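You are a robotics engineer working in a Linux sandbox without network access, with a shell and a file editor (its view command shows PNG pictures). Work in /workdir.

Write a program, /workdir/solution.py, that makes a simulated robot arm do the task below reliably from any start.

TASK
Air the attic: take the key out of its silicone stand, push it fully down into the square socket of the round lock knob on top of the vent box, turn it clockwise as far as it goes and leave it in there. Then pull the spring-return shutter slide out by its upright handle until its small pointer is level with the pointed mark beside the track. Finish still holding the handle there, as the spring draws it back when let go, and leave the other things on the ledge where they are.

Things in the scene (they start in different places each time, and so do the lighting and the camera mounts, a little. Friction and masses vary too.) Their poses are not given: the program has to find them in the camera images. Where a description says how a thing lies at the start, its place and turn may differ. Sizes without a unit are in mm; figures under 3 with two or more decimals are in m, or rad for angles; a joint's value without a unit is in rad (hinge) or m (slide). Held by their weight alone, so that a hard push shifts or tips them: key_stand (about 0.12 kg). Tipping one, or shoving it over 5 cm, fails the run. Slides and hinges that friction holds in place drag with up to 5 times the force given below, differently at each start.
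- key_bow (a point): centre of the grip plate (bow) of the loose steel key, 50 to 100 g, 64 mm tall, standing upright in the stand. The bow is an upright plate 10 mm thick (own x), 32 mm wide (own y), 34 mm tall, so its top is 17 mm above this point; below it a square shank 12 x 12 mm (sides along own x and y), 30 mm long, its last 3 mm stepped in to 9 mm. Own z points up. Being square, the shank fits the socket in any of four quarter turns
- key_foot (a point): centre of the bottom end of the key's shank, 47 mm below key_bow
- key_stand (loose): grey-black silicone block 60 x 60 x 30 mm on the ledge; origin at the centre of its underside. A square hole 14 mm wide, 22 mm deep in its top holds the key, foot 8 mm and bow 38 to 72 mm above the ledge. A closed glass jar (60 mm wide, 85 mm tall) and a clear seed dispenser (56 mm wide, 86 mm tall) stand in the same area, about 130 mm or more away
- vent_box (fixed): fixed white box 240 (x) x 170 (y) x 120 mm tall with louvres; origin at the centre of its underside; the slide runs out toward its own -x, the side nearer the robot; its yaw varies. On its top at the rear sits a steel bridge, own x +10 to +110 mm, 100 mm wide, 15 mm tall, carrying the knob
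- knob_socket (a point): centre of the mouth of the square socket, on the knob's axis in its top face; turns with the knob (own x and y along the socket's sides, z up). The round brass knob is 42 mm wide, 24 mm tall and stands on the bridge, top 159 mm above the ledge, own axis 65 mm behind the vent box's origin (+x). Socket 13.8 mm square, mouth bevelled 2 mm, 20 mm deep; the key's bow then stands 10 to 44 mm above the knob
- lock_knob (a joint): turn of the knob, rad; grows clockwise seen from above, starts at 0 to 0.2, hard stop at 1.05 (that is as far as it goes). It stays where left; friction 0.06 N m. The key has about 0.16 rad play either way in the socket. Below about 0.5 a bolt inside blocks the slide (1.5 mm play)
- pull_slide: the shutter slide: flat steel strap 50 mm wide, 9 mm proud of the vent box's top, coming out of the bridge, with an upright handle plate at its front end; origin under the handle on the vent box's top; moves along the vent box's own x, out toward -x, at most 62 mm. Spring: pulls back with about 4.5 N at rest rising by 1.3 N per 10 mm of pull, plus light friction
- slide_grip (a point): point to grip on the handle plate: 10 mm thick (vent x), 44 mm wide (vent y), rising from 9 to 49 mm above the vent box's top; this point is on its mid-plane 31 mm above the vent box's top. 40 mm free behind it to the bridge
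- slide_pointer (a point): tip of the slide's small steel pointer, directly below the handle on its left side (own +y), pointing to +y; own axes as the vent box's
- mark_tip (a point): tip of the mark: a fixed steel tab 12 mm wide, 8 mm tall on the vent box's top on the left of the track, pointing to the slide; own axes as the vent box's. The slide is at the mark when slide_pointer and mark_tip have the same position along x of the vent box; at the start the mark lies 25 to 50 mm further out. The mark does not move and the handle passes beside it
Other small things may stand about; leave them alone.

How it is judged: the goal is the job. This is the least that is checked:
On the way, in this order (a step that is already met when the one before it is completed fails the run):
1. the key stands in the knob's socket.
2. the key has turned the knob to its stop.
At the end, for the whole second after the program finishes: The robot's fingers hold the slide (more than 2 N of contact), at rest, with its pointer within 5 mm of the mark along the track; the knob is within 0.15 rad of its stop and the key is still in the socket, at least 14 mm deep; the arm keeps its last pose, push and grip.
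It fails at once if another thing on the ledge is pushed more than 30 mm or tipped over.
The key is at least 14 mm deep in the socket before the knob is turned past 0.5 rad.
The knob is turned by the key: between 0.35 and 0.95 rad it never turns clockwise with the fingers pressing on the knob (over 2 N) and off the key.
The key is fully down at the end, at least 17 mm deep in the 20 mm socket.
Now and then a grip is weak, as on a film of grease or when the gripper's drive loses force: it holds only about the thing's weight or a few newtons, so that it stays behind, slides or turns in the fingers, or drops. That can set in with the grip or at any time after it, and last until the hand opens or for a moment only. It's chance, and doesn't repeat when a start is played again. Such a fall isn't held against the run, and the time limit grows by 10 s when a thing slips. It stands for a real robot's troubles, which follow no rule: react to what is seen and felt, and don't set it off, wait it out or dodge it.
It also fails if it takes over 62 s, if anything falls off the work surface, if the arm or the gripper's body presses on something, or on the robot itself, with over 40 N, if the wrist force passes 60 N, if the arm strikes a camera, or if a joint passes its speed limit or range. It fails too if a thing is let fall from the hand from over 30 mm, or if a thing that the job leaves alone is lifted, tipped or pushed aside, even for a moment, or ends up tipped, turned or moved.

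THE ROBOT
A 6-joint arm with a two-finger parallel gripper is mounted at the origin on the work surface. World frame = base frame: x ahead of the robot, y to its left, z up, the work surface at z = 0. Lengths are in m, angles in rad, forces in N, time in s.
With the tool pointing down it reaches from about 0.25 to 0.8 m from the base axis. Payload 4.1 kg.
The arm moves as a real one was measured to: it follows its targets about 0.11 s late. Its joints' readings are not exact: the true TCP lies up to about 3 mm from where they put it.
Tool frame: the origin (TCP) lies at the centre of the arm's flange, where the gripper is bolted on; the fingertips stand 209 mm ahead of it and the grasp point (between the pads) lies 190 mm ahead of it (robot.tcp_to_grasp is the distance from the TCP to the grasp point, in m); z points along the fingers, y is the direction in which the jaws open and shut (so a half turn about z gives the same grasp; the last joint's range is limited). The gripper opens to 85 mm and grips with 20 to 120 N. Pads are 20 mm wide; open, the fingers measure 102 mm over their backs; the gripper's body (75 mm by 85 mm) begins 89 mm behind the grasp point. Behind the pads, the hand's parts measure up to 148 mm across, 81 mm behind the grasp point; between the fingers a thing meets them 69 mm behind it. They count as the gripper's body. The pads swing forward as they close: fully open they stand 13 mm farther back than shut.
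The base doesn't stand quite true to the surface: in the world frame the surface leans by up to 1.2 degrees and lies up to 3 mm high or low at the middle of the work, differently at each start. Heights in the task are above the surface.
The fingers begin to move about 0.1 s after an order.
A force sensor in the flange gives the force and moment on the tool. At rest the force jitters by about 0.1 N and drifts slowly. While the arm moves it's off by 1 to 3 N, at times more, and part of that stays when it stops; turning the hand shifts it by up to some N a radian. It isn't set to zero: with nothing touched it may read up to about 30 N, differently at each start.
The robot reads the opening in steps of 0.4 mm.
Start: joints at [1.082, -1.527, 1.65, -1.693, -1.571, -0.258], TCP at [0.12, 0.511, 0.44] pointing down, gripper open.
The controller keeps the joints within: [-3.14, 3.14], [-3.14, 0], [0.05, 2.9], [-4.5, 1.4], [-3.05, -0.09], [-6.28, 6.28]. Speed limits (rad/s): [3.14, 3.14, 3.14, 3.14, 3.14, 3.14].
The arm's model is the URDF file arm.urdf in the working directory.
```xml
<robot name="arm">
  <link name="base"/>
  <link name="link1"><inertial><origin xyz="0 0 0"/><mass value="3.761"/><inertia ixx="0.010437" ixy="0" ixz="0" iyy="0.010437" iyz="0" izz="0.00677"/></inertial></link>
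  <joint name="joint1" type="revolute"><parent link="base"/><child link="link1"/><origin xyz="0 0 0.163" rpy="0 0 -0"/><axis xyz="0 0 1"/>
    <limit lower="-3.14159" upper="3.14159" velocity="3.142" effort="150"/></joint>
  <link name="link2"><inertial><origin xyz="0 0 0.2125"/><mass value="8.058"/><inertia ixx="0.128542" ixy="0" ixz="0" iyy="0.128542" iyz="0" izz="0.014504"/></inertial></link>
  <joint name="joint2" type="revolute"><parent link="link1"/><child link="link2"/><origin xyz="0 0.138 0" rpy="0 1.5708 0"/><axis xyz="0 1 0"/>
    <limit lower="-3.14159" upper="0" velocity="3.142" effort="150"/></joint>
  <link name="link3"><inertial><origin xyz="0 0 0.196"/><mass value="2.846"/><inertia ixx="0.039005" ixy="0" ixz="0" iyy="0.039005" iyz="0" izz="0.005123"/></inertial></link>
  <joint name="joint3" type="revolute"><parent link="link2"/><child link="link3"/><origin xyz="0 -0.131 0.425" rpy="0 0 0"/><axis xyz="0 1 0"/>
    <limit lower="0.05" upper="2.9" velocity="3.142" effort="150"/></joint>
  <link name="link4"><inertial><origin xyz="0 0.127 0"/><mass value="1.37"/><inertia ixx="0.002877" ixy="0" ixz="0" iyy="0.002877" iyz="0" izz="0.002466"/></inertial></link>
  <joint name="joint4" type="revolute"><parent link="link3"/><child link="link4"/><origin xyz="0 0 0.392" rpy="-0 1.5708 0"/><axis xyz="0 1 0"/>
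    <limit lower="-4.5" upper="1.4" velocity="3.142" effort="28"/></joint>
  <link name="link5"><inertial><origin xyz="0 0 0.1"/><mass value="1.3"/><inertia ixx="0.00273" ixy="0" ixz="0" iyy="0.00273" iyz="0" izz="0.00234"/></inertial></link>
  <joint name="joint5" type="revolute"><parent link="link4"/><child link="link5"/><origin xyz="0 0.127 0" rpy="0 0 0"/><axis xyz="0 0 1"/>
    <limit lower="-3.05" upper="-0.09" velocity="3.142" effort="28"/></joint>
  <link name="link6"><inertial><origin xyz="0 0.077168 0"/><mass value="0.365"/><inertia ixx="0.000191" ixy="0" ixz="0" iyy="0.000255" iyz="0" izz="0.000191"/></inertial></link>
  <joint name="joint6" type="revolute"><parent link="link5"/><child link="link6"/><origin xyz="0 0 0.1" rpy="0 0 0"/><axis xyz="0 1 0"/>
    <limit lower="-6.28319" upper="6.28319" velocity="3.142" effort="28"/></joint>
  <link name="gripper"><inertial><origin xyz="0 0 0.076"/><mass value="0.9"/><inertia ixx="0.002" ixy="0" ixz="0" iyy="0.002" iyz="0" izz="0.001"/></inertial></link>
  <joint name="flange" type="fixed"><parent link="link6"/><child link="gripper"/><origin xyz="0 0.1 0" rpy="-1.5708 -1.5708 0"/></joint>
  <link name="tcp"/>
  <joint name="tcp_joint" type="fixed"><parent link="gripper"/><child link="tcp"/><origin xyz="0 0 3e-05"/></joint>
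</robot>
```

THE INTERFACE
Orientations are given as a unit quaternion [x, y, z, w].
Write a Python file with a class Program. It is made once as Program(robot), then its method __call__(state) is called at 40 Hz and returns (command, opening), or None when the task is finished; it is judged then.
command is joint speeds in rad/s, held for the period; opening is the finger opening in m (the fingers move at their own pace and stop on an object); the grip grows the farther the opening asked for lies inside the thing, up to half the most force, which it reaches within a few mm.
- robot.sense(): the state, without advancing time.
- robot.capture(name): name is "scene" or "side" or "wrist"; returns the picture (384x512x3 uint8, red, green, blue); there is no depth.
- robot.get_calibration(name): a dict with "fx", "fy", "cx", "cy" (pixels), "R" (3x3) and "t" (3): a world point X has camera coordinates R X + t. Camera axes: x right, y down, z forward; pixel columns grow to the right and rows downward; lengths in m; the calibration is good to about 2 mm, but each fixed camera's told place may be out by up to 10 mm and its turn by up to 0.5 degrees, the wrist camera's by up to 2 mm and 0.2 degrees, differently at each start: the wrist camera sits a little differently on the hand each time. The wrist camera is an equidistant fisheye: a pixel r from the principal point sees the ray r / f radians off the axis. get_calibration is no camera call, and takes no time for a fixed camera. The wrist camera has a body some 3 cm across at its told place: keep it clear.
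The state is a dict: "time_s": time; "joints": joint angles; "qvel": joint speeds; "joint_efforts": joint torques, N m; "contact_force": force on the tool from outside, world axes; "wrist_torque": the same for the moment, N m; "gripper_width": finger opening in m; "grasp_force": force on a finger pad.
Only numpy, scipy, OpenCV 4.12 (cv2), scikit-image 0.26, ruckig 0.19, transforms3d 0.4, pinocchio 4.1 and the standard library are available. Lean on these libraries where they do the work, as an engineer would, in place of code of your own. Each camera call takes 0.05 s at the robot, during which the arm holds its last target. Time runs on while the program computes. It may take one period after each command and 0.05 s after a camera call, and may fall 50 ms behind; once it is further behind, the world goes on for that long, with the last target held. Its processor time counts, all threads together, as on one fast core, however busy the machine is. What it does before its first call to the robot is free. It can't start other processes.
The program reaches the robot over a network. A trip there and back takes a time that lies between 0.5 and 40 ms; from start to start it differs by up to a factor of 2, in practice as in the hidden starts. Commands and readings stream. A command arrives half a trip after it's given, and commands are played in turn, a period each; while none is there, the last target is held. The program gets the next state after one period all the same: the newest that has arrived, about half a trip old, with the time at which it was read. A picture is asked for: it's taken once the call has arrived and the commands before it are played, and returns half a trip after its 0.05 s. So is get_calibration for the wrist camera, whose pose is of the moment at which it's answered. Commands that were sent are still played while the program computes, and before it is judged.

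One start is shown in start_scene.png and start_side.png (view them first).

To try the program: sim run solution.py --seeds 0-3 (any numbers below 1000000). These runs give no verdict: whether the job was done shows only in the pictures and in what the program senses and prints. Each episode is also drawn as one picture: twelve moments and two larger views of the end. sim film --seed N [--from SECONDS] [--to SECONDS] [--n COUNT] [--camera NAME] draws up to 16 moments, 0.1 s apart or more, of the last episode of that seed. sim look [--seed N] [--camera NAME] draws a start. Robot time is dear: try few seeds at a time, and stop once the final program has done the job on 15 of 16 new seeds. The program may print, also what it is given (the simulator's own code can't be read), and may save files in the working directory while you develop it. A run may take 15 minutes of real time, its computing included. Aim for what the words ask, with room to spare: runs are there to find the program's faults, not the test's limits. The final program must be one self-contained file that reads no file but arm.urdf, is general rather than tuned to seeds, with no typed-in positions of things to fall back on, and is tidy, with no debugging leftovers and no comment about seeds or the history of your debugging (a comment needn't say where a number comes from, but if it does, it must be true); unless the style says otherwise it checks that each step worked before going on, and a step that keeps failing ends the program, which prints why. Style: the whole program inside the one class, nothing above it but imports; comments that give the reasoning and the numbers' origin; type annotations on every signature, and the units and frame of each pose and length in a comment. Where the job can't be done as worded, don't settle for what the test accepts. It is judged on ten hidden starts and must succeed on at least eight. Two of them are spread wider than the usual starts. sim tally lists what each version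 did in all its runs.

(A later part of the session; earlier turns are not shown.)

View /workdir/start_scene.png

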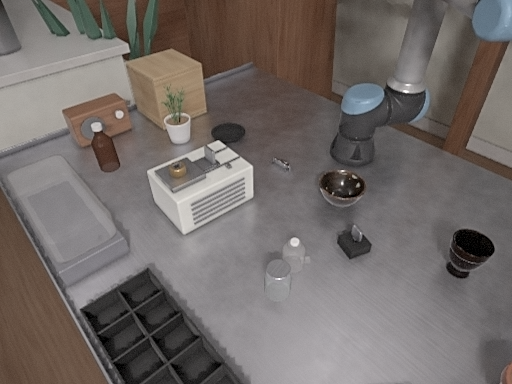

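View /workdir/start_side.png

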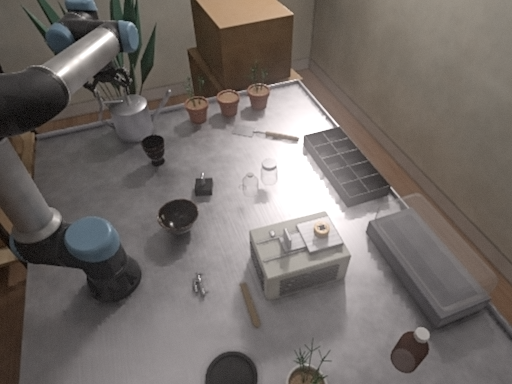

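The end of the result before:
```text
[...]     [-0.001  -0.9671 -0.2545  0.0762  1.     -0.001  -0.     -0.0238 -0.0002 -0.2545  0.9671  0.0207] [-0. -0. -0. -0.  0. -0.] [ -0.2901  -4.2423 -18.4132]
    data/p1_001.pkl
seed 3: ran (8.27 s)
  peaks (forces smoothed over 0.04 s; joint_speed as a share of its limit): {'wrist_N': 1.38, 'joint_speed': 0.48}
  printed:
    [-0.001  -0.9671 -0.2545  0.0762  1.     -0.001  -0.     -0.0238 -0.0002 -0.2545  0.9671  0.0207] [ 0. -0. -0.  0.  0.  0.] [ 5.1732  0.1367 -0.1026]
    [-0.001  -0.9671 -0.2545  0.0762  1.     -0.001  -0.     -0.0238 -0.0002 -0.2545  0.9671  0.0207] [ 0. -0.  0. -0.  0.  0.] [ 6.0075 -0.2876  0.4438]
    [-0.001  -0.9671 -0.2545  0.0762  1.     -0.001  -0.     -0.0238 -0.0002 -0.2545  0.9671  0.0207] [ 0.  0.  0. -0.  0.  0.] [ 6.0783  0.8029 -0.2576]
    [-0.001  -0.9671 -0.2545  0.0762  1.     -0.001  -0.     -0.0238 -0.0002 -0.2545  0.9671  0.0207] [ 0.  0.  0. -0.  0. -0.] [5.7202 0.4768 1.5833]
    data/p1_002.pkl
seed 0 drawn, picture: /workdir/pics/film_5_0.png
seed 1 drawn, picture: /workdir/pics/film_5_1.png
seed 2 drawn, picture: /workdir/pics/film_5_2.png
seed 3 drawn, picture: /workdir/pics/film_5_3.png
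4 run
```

```bash
cd /workdir; cat > dev/sheet.py <<'E'
import sys,pickle,cv2,numpy as np
rows=[]
for f in sys.argv[1:]:
    sh,_=pickle.load(open(f,'rb')); rows.append(np.hstack([h['im'] for h in sh if h['name']=='wrist'][:4]))
cv2.imwrite('pics/t.png',np.vstack(rows)[...,::-1])
E
python3 dev/sheet.py data/p1_003.pkl data/p1_004.pkl data/p1_001.pkl data/p1_002.pkl
```

View /workdir/pics/t.png

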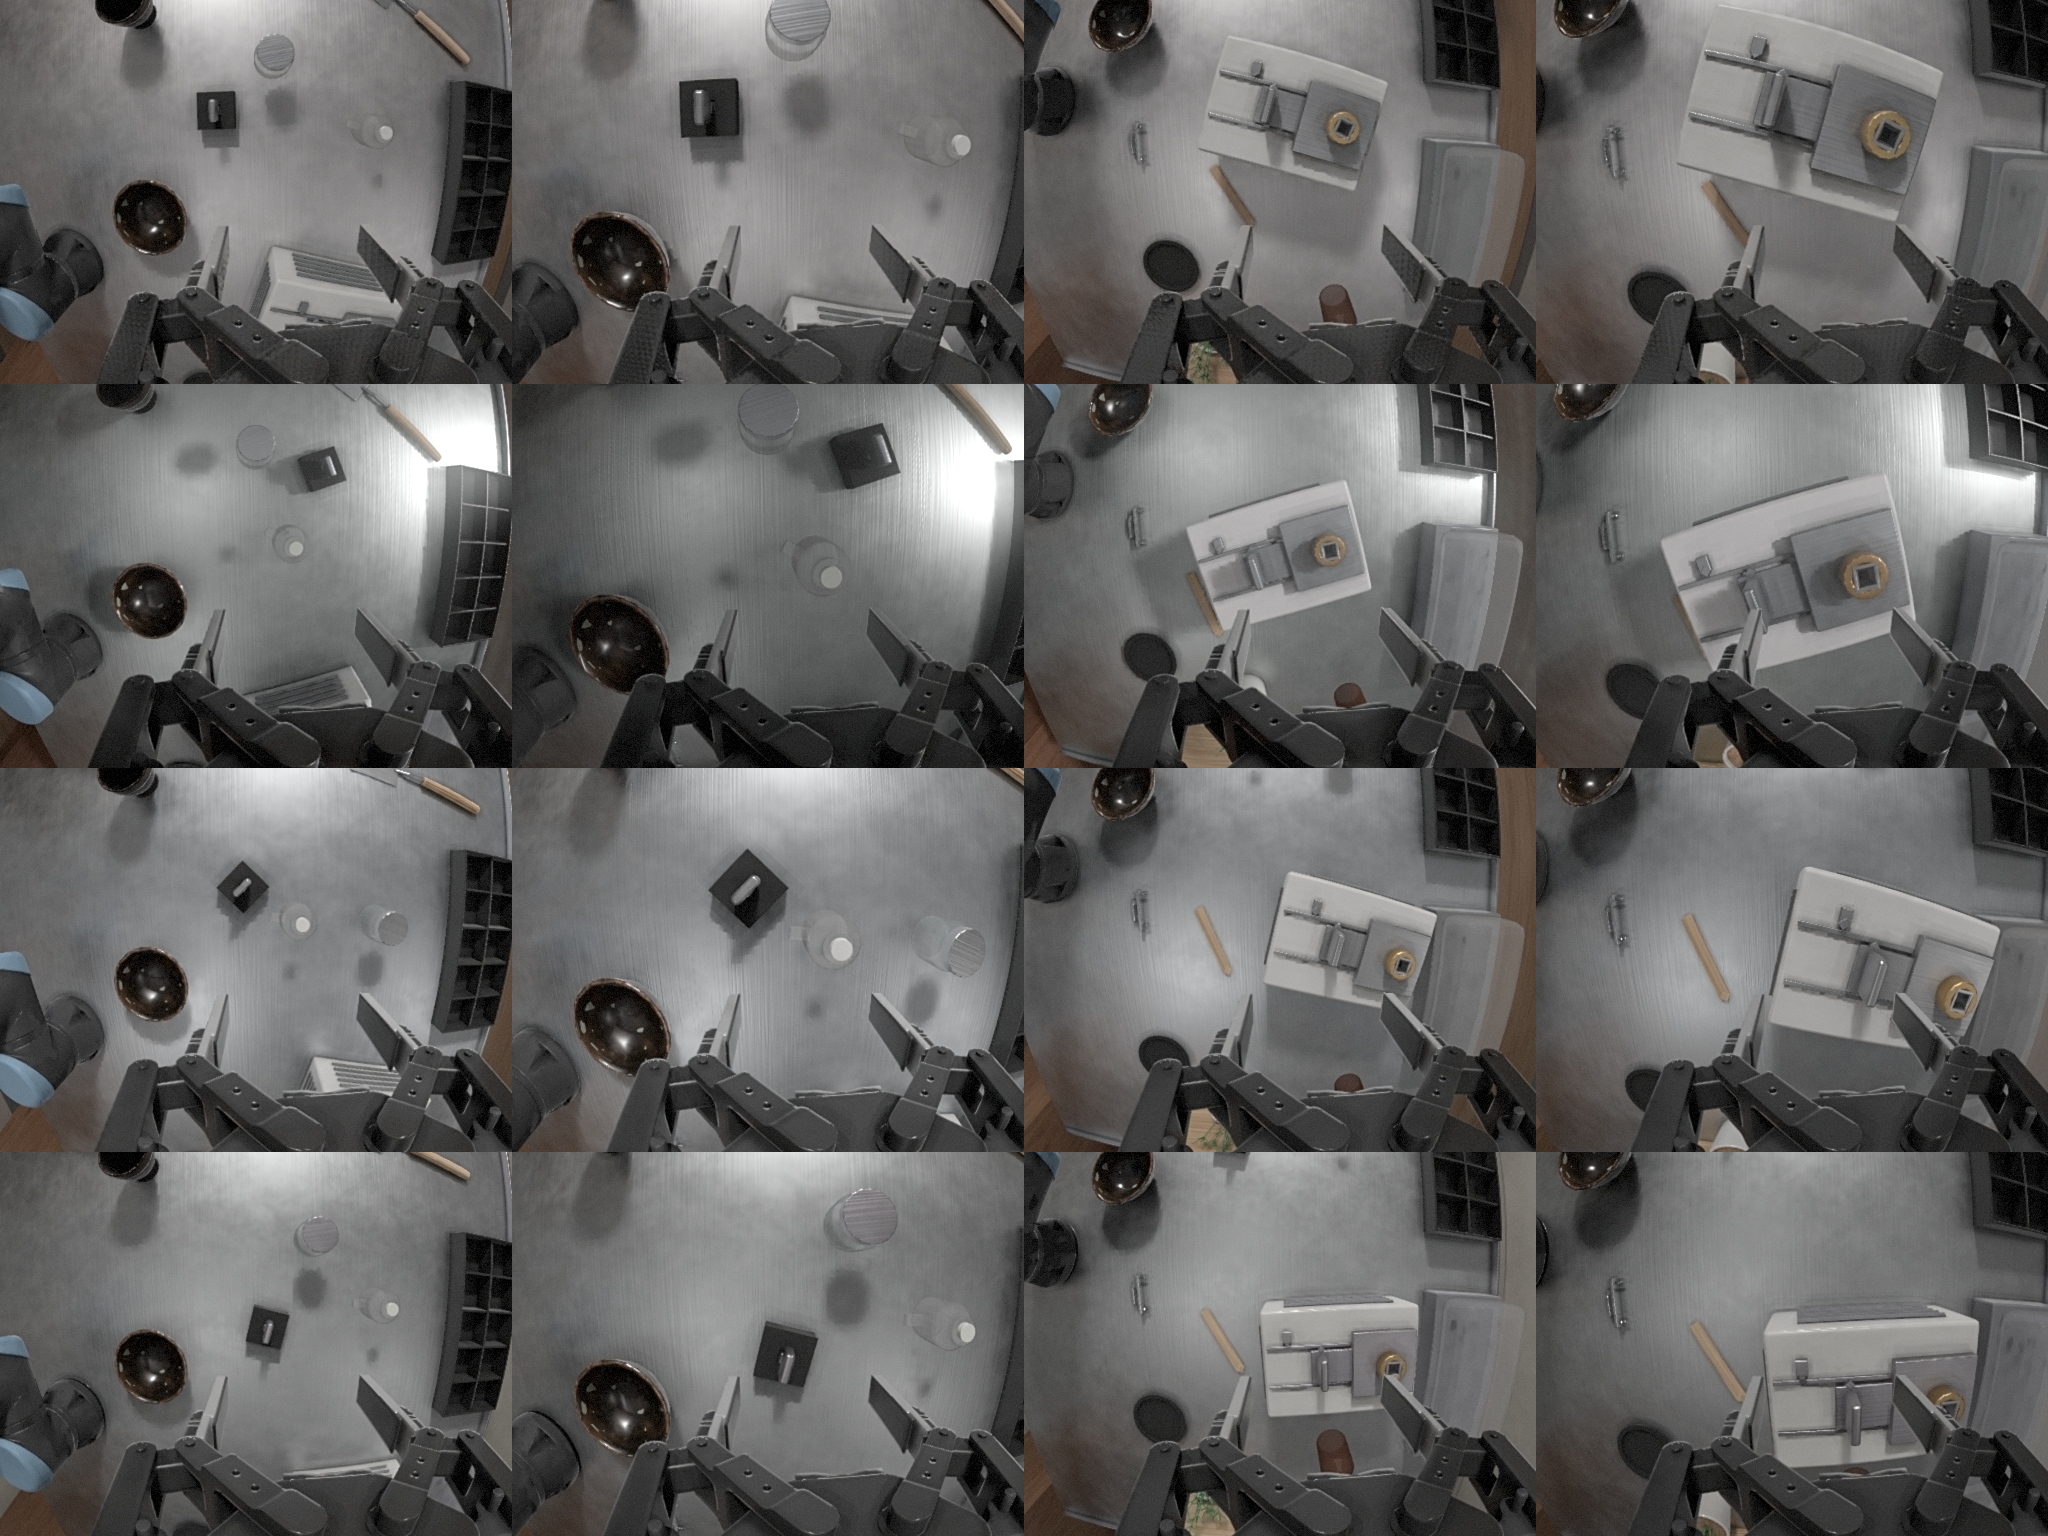

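```bash
cd /workdir; cat > dev/vis.py <<'E'
import numpy as np, cv2, pickle
np.set_printoptions(precision=4,suppress=True,linewidth=160)
def project(h,X):
    c=h['c']; P=X@c['R'].T+c['t']
    if h['name']=='wrist':
        r=np.hypot(P[...,0],P[...,1])+1e-12; k=np.arctan2(r,P[...,2])/r
    else: k=1/P[...,2]
    return np.stack([c['fx']*k*P[...,0]+c['cx'],c['fy']*k*P[...,1]+c['cy']],-1)
def rect(h,x,y,z,a,hx,hy,res,im=None):
    u=np.arange(-hx,hx+1e-9,res); v=np.arange(hy,-hy-1e-9,-res); U,V=np.meshgrid(u,v); c,s=np.cos(a),np.sin(a)
    p=project(h,np.stack([x+c*U-s*V,y+s*U+c*V,z+0*U],-1)).astype(np.float32)
    return cv2.remap(h['im'] if im is None else im,p[...,0],p[...,1],cv2.INTER_CUBIC)
E
cat > dev/t1.py <<'E'
from vis import *
rows=[]
for f in ['003','004','001','002']:
    sh,_=pickle.load(open(f'data/p1_{f}.pkl','rb'))
    rows.append(np.hstack([rect(h,.48,0.05,z,0,.35,.5,.0025) for z in (.03,.15) for h in sh[:2]]))
cv2.imwrite('pics/t.png',np.vstack(rows)[...,::-1])
sh,_=pickle.load(open(f'data/p1_003.pkl','rb'))
a=rect(sh[5],.5,-.05,.12,0,.17,.14,.0003)
cv2.imwrite('pics/t2.png',a[...,::-1])
E
PYTHONPATH=dev python3 dev/t1.py
```

View /workdir/pics/t.png

View /workdir/pics/t2.png

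```text
Traceback (most recent call last):
  File "/workdir/dev/t1.py", line 1, in <module>
    from vis import *
  File "/workdir/dev/vis.py", line 1, in <module>
    import numpy as np, cv2, pickle
ModuleNotFoundError: No module named 'cv2'
```

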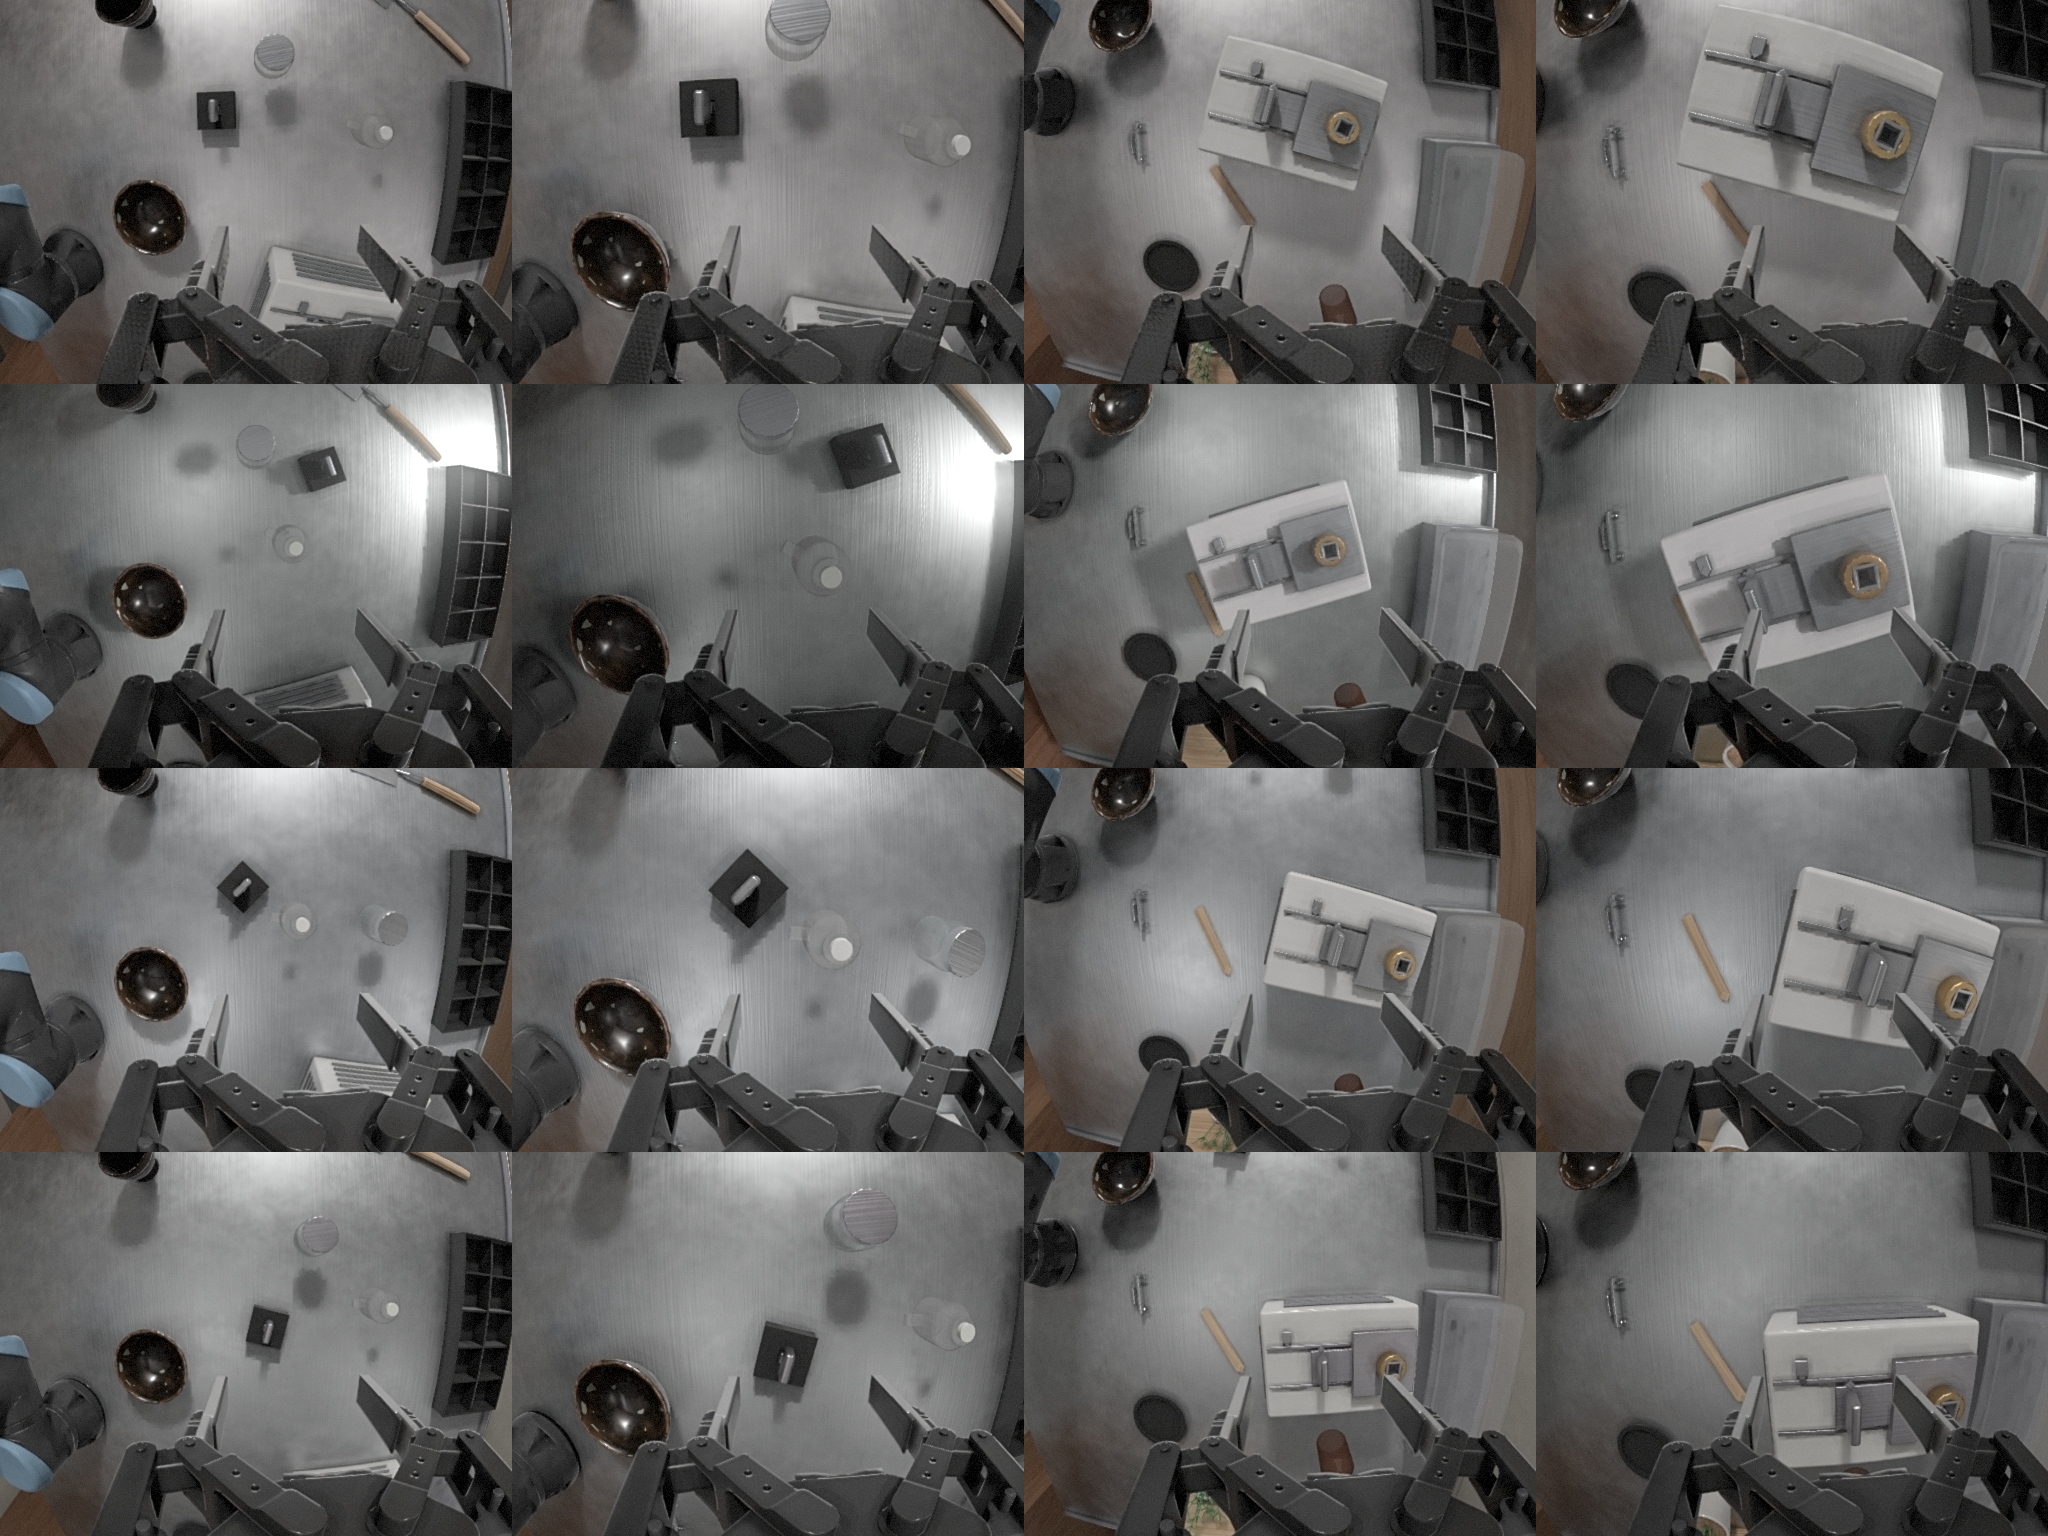

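```text
The path /workdir/pics/t2.png does not exist. Please provide a valid path.
```

```bash
cd /workdir; python3 dev/t1.py
```

View /workdir/pics/t.png

View /workdir/pics/t2.png

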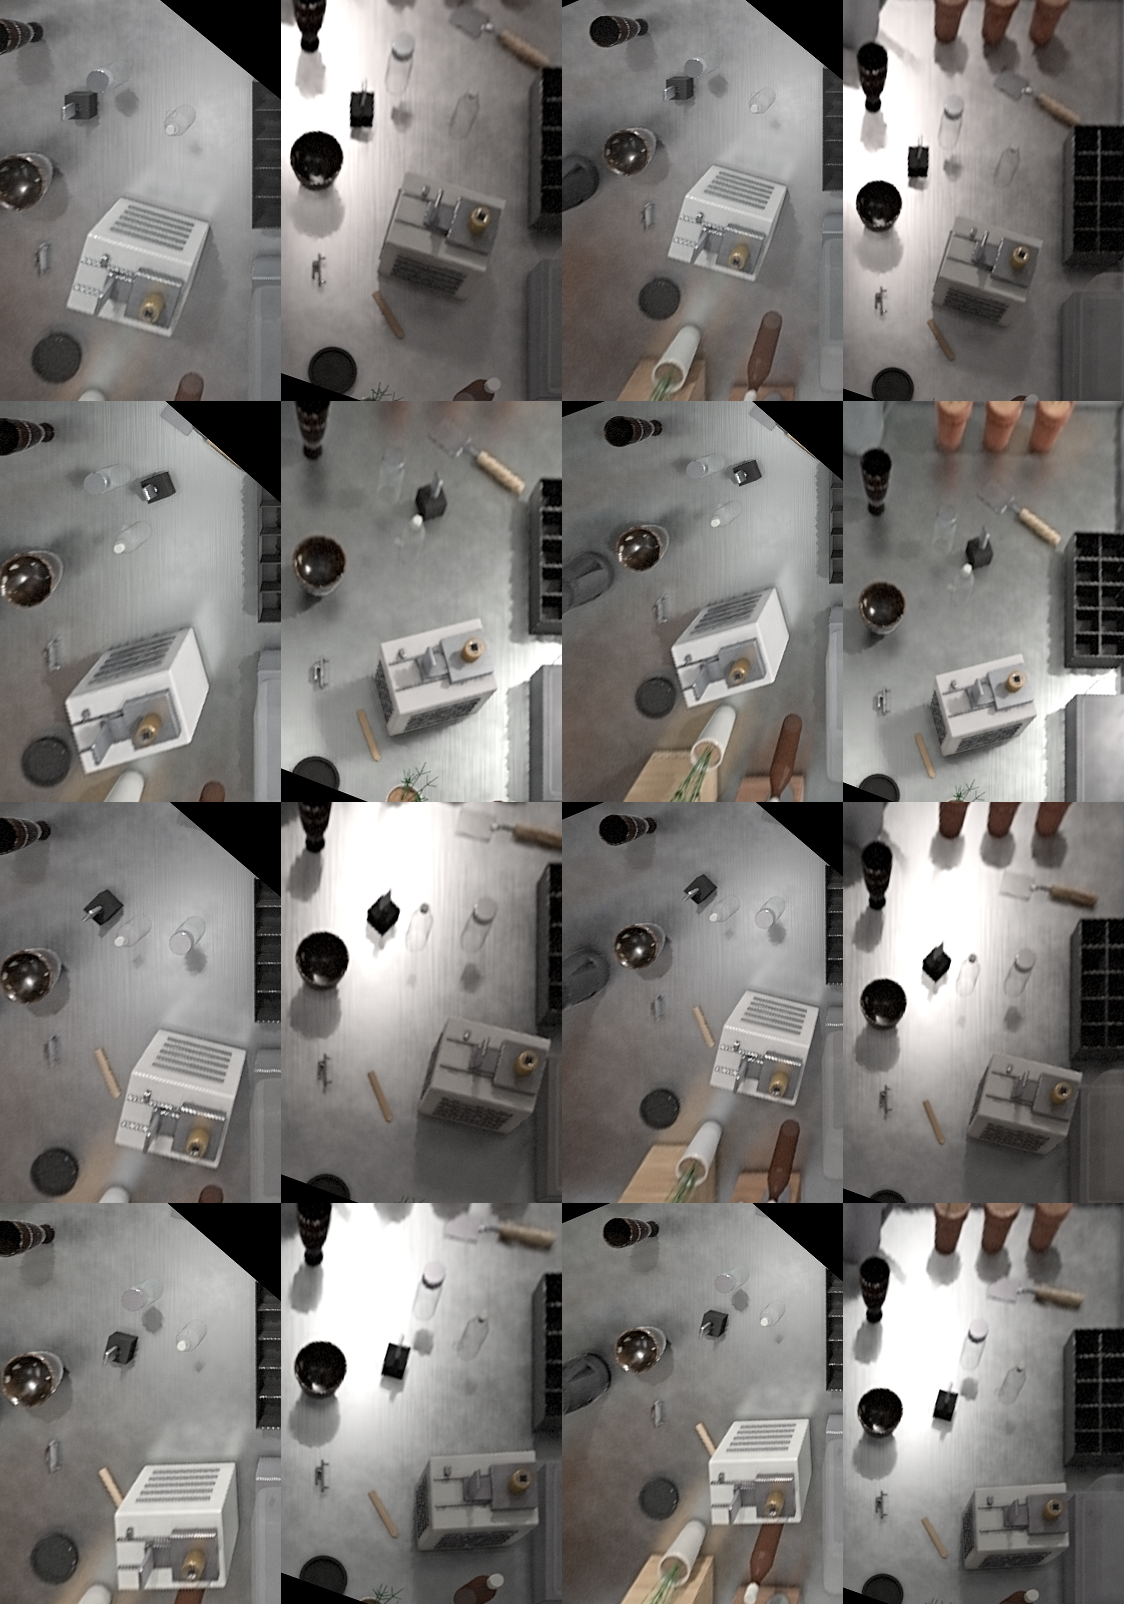

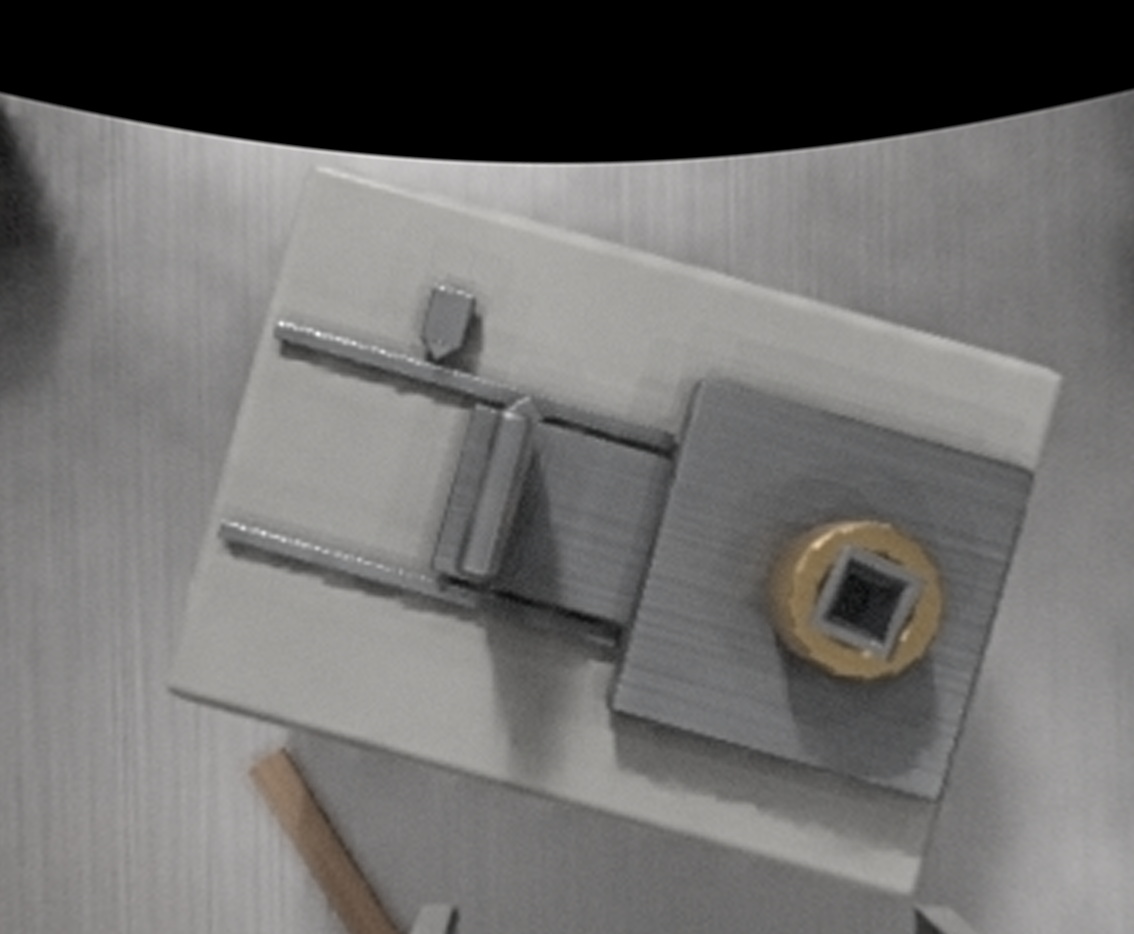

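```bash
cd /workdir; cat >> dev/vis.py <<'E'
def plane(h,img,o,z,half,res):
    g=np.arange(-half,half+1e-9,res); U,V=np.meshgrid(g,g,indexing='ij')
    X=np.stack([o[0]+U,o[1]+V,z+0*U],-1); p=project(h,X).astype(np.float32)
    return cv2.remap(img,p[...,0],p[...,1],cv2.INTER_LINEAR,borderMode=cv2.BORDER_REPLICATE),X
def brass(im):
    f=im.astype(np.float32); r,g,b=f[...,0],f[...,1],f[...,2]
    return np.minimum(g-b,r-b)/(r+g+b+40)
def dark(im): return -np.log(im.astype(np.float32).mean(2)+15)
def blobs(shots,feat,z,r_in,r_out,o=(0.35,0),half=.65,res=.005,slack=.012):
    maps=[]
    for h in shots:
        m,X=plane(h,feat(h['im']),o,z,half,res)
        n=int(r_in/res); k=cv2.getStructuringElement(cv2.MORPH_ELLIPSE,(2*n+1,2*n+1)).astype(np.float32)
        inner=cv2.filter2D(m,-1,k/k.sum()); sm=cv2.GaussianBlur(m,(0,0),1.5)
        ring=np.sort([np.roll(sm,(round(r_out/res*np.cos(a)),round(r_out/res*np.sin(a))),(0,1)) for a in np.arange(12)*np.pi/6],0)[-3]
        n=2*round(slack/res)+1
        maps.append(cv2.GaussianBlur(cv2.dilate(inner-ring,np.ones((n,n))),(0,0),1.5))
    s=np.min(maps,0)+.3*np.mean(maps,0); rr=np.hypot(X[...,0],X[...,1]); s[(rr<.25)|(rr>.82)]=-9
    out=[]
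    for _ in range(3):
        i=np.unravel_index(s.argmax(),s.shape); out.append((X[i],s[i])); s[np.linalg.norm(X-X[i],axis=-1)<.07]=-9
    return out
E
cat > dev/t1.py <<'E'
from vis import *
import time
for f in ['003','004','001','002']:
    sh,_=pickle.load(open(f'data/p1_{f}.pkl','rb'));t=time.time()
    print('K',blobs(sh[:2],brass,.148,.016,.045)); print('S',blobs(sh[:2],dark,.02,.026,.065),time.time()-t)
E
python3 dev/t1.py
```

```text
K [(array([ 0.575, -0.085,  0.148]), np.float32(0.06968726)), (array([ 0.555, -0.46 ,  0.148]), np.float32(0.02013313)), (array([ 0.34 , -0.49 ,  0.148]), np.float32(0.018645346))]
S [(array([0.335, 0.275, 0.02 ]), np.float32(1.0483327)), (array([0.205, 0.47 , 0.02 ]), np.float32(0.9409301)), (array([ 0.6  , -0.455,  0.02 ]), np.float32(0.44149464))] 0.06476926803588867
K [(array([ 0.57 , -0.14 ,  0.148]), np.float32(0.05308537)), (array([ 0.415, -0.485,  0.148]), np.float32(0.01363923)), (array([0.52 , 0.63 , 0.148]), np.float32(0.010983784))]
S [(array([0.505, 0.325, 0.02 ]), np.float32(0.94113624)), (array([0.215, 0.465, 0.02 ]), np.float32(0.75816166)), (array([ 0.65 , -0.475,  0.02 ]), np.float32(0.4240986))] 0.058995723724365234
K [(array([ 0.67 , -0.165,  0.148]), np.float32(0.06723395)), (array([0.48 , 0.65 , 0.148]), np.float32(0.03474839)), (array([ 0.37 , -0.51 ,  0.148]), np.float32(0.021774082))]
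S [(array([0.385, 0.27 , 0.02 ]), np.float32(1.2816243)), (array([0.22, 0.48, 0.02]), np.float32(0.9368282)), (array([ 0.655, -0.48 ,  0.02 ]), np.float32(0.5755271))] 0.05700850486755371
K [(array([ 0.655, -0.205,  0.148]), np.float32(0.06575656)), (array([0.47 , 0.64 , 0.148]), np.float32(0.018909652)), (array([ 0.33 , -0.51 ,  0.148]), np.float32(0.016910434))]
S [(array([0.43, 0.17, 0.02]), np.float32(1.2329178)), (array([0.225, 0.47 , 0.02 ]), np.float32(0.8965267)), (array([ 0.595, -0.455,  0.02 ]), np.float32(0.45839068))] 0.05836153030395508
```

```bash
cd /workdir; cat >> dev/vis.py <<'E'
from scipy.optimize import least_squares
from scipy.spatial.transform import Rotation as Rot
def rz(a): c,s=np.cos(a),np.sin(a); return np.array([[c,-s,0],[s,c,0],[0,0,1.]])
def outline(cx,cy,z,hx,hy,n,trim=.85):
    u=np.linspace(-trim,trim,n); o=np.ones(n); P=[];N=[]
    for sx,sy in ((1,0),(-1,0),(0,1),(0,-1)):
        P.append(np.c_[cx+hx*(sx*o if sx else u),cy+hy*(sy*o if sy else u),z*o]); N.append(np.tile([sx,sy,0.],(n,1)))
    return np.vstack(P),np.vstack(N)
def circle(cx,cy,z,r,n):
    a=np.arange(n)*2*np.pi/n; N=np.c_[np.cos(a),np.sin(a),0*a]; return N*r+[cx,cy,z],N
def sample(img,p):
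    p=p.astype(np.float32); return cv2.remap(img,p[...,0],p[...,1],cv2.INTER_LINEAR,borderMode=cv2.BORDER_REPLICATE)
def gray(h): return cv2.GaussianBlur(np.log(h['im'].astype(np.float32).mean(2)+15),(0,0),.7)
def place(pose,P): return P@rz(pose[3]).T+pose[:3]
def yaw_search(h,knob):
    g=gray(h); parts=[(outline(-.065,0,-.039,.12,.085,14),-1),(outline(-.005,0,-.024,.05,.05,8),1)]
    sc=[];A=np.arange(-np.pi,np.pi,.02)
    for a in A:
        s=0
        for (P,N),pol in parts:
            pose=np.r_[knob,a]
            d=sample(g,project(h,place(pose,P+N*.005))[None])-sample(g,project(h,place(pose,P-N*.005))[None])
            s+=np.clip(pol*d,-.15,.15).mean()
        sc.append(s)
    return A[np.argmax(sc)],max(sc),np.array(sc)
def fit(views,parts,pose,reaches,free=(0,1,2,3)):
    # parts: (channel fn, P, N, polarity); reach in m
    pose=np.array(pose,float); free=list(free)
    for reach in reaches:
        obs=[]; tot=0
        for h in views:
            for ch,P,N,pol,thr in parts:
                off=np.linspace(-reach,reach,25)
                px=project(h,place(pose,(P[:,None]+N[:,None]*off[:,None])))
                a,b=project(h,place(pose,P)),project(h,place(pose,P+1e-3*N)); t=project(h,place(pose,P+1e-3*np.cross(N,[0,0,1])))-a
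                n=np.c_[t[:,1],-t[:,0]]; n/=np.linalg.norm(n,axis=1,keepdims=True); n*=np.sign(((b-a)*n).sum(1))[:,None]
                img=ch(h); d=sample(img,px+n[:,None])-sample(img,px-n[:,None]); d=np.abs(d) if pol==0 else pol*d
                k=(d*(1-.5*(off/reach)**2))[:,1:-1].argmax(1)+1; i=np.arange(len(P))
                w=np.clip(d-.6*d[i,k][:,None],0,None)*(np.linalg.norm(px-px[i,k][:,None],axis=-1)<1.5)+1e-9*(np.arange(25)==k[:,None])
                e=(px*w[...,None]).sum(1)/w.sum(1)[:,None]
                ok=(d[i,k]>thr)&(a[:,0]>3)&(a[:,0]<508)&(a[:,1]>3)&(a[:,1]<225)
                obs.append((h,P[ok],e[ok],n[ok])); tot+=len(P)
        def res(v):
            p=pose.copy(); p[free]=v
            return np.concatenate([((project(h,place(p,P))-e)*n).sum(1) for h,P,e,n in obs])
        r=least_squares(res,pose[free],loss='cauchy',f_scale=.7,x_scale=np.array([1e-3,1e-3,1e-3,1e-2])[free],max_nfev=15); pose[free]=r.x
    return pose,(np.abs(r.fun)<1).sum()/tot,obs
def brs(h): return cv2.GaussianBlur(brass(h['im']),(0,0),.7)
BOX=[(gray,*outline(-.065,0,-.039,.12,.085,20),0,.04),(gray,*outline(-.005,0,-.024,.05,.05,12),1,.04),(brs,*circle(0,0,0,.021,32),-1,.02)]
def draw(h,obs,pose,parts,k=3):
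    im=cv2.resize(h['im'],None,fx=k,fy=k,interpolation=cv2.INTER_CUBIC)
    for _,P,*_ in parts:
        for p in project(h,place(pose,P)): cv2.circle(im,tuple(np.round((p+.5)*k-.5).astype(int)),1,(255,0,0),-1)
    for hh,P,e,n in obs:
        if hh is h:
            for p in e: cv2.circle(im,tuple(np.round((p+.5)*k-.5).astype(int)),1,(0,255,0),-1)
    return im
E
cat > dev/t1.py <<'E'
from vis import *
import time
ims=[]
for f in ['003','004','001','002']:
    sh,_=pickle.load(open(f'data/p1_{f}.pkl','rb'));t=time.time()
    k=blobs(sh[:2],brass,.148,.016,.045)[0][0]
    k=blobs([sh[4]],brass,.159,.02,.04,o=k[:2],half=.1,res=.002,slack=0)[0][0]
    a,s,_=yaw_search(sh[4],k)
    for v in ([sh[5]],sh[4:6],[sh[4]]):
        p,q,obs=fit(v,BOX,np.r_[k,a],[.008,.005,.003]); print(k,a,s,p,q,time.time()-t)
    ims.append(draw(sh[4],obs,p,BOX)[:800,450:1300])
cv2.imwrite('pics/t.png',np.vstack([np.hstack(ims[:2]),np.hstack(ims[2:])])[...,::-1])
E
python3 dev/t1.py
```

View /workdir/pics/t.png

```text
[ 0.575 -0.087  0.159] -0.3015926535897906 0.09712167 [ 0.5773 -0.0884  0.1556 -0.2832] 0.4625 0.122467041015625
[ 0.575 -0.087  0.159] -0.3015926535897906 0.09712167 [ 0.5765 -0.086   0.1508 -0.2796] 0.578125 0.21251463890075684
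[ 0.575 -0.087  0.159] -0.3015926535897906 0.09712167 [ 0.5761 -0.0855  0.1489 -0.2784] 0.6375 0.25482726097106934
[ 0.556 -0.136  0.159] 0.29840734641020994 0.24517629 [ 0.5589 -0.1386  0.1519  0.2882] 0.55 0.13786721229553223
[ 0.556 -0.136  0.159] 0.29840734641020994 0.24517629 [ 0.5589 -0.1386  0.1517  0.2872] 0.6375 0.22604846954345703
[ 0.556 -0.136  0.159] 0.29840734641020994 0.24517629 [ 0.5589 -0.1387  0.1512  0.2851] 0.725 0.26727962493896484
[ 0.656 -0.175  0.159] -0.24159265358979054 0.15698385 [ 0.6631 -0.1797  0.1557 -0.229 ] 0.375 0.10294580459594727
[ 0.656 -0.175  0.159] -0.24159265358979054 0.15698385 [ 0.663  -0.1795  0.1563 -0.2294] 0.48125 0.17180180549621582
[ 0.656 -0.175  0.159] -0.24159265358979054 0.15698385 [ 0.6627 -0.1793  0.1574 -0.2314] 0.6 0.21071195602416992
[ 0.647 -0.199  0.159] 0.07840734641020974 0.12856197 [ 0.6564 -0.2048  0.1535  0.0554] 0.2625 0.10393142700195312
[ 0.647 -0.199  0.159] 0.07840734641020974 0.12856197 [ 0.6529 -0.2042  0.157   0.0581] 0.309375 0.17733001708984375
[ 0.647 -0.199  0.159] 0.07840734641020974 0.12856197 [ 0.6528 -0.2047  0.1571  0.0639] 0.44375 0.21391773223876953
```

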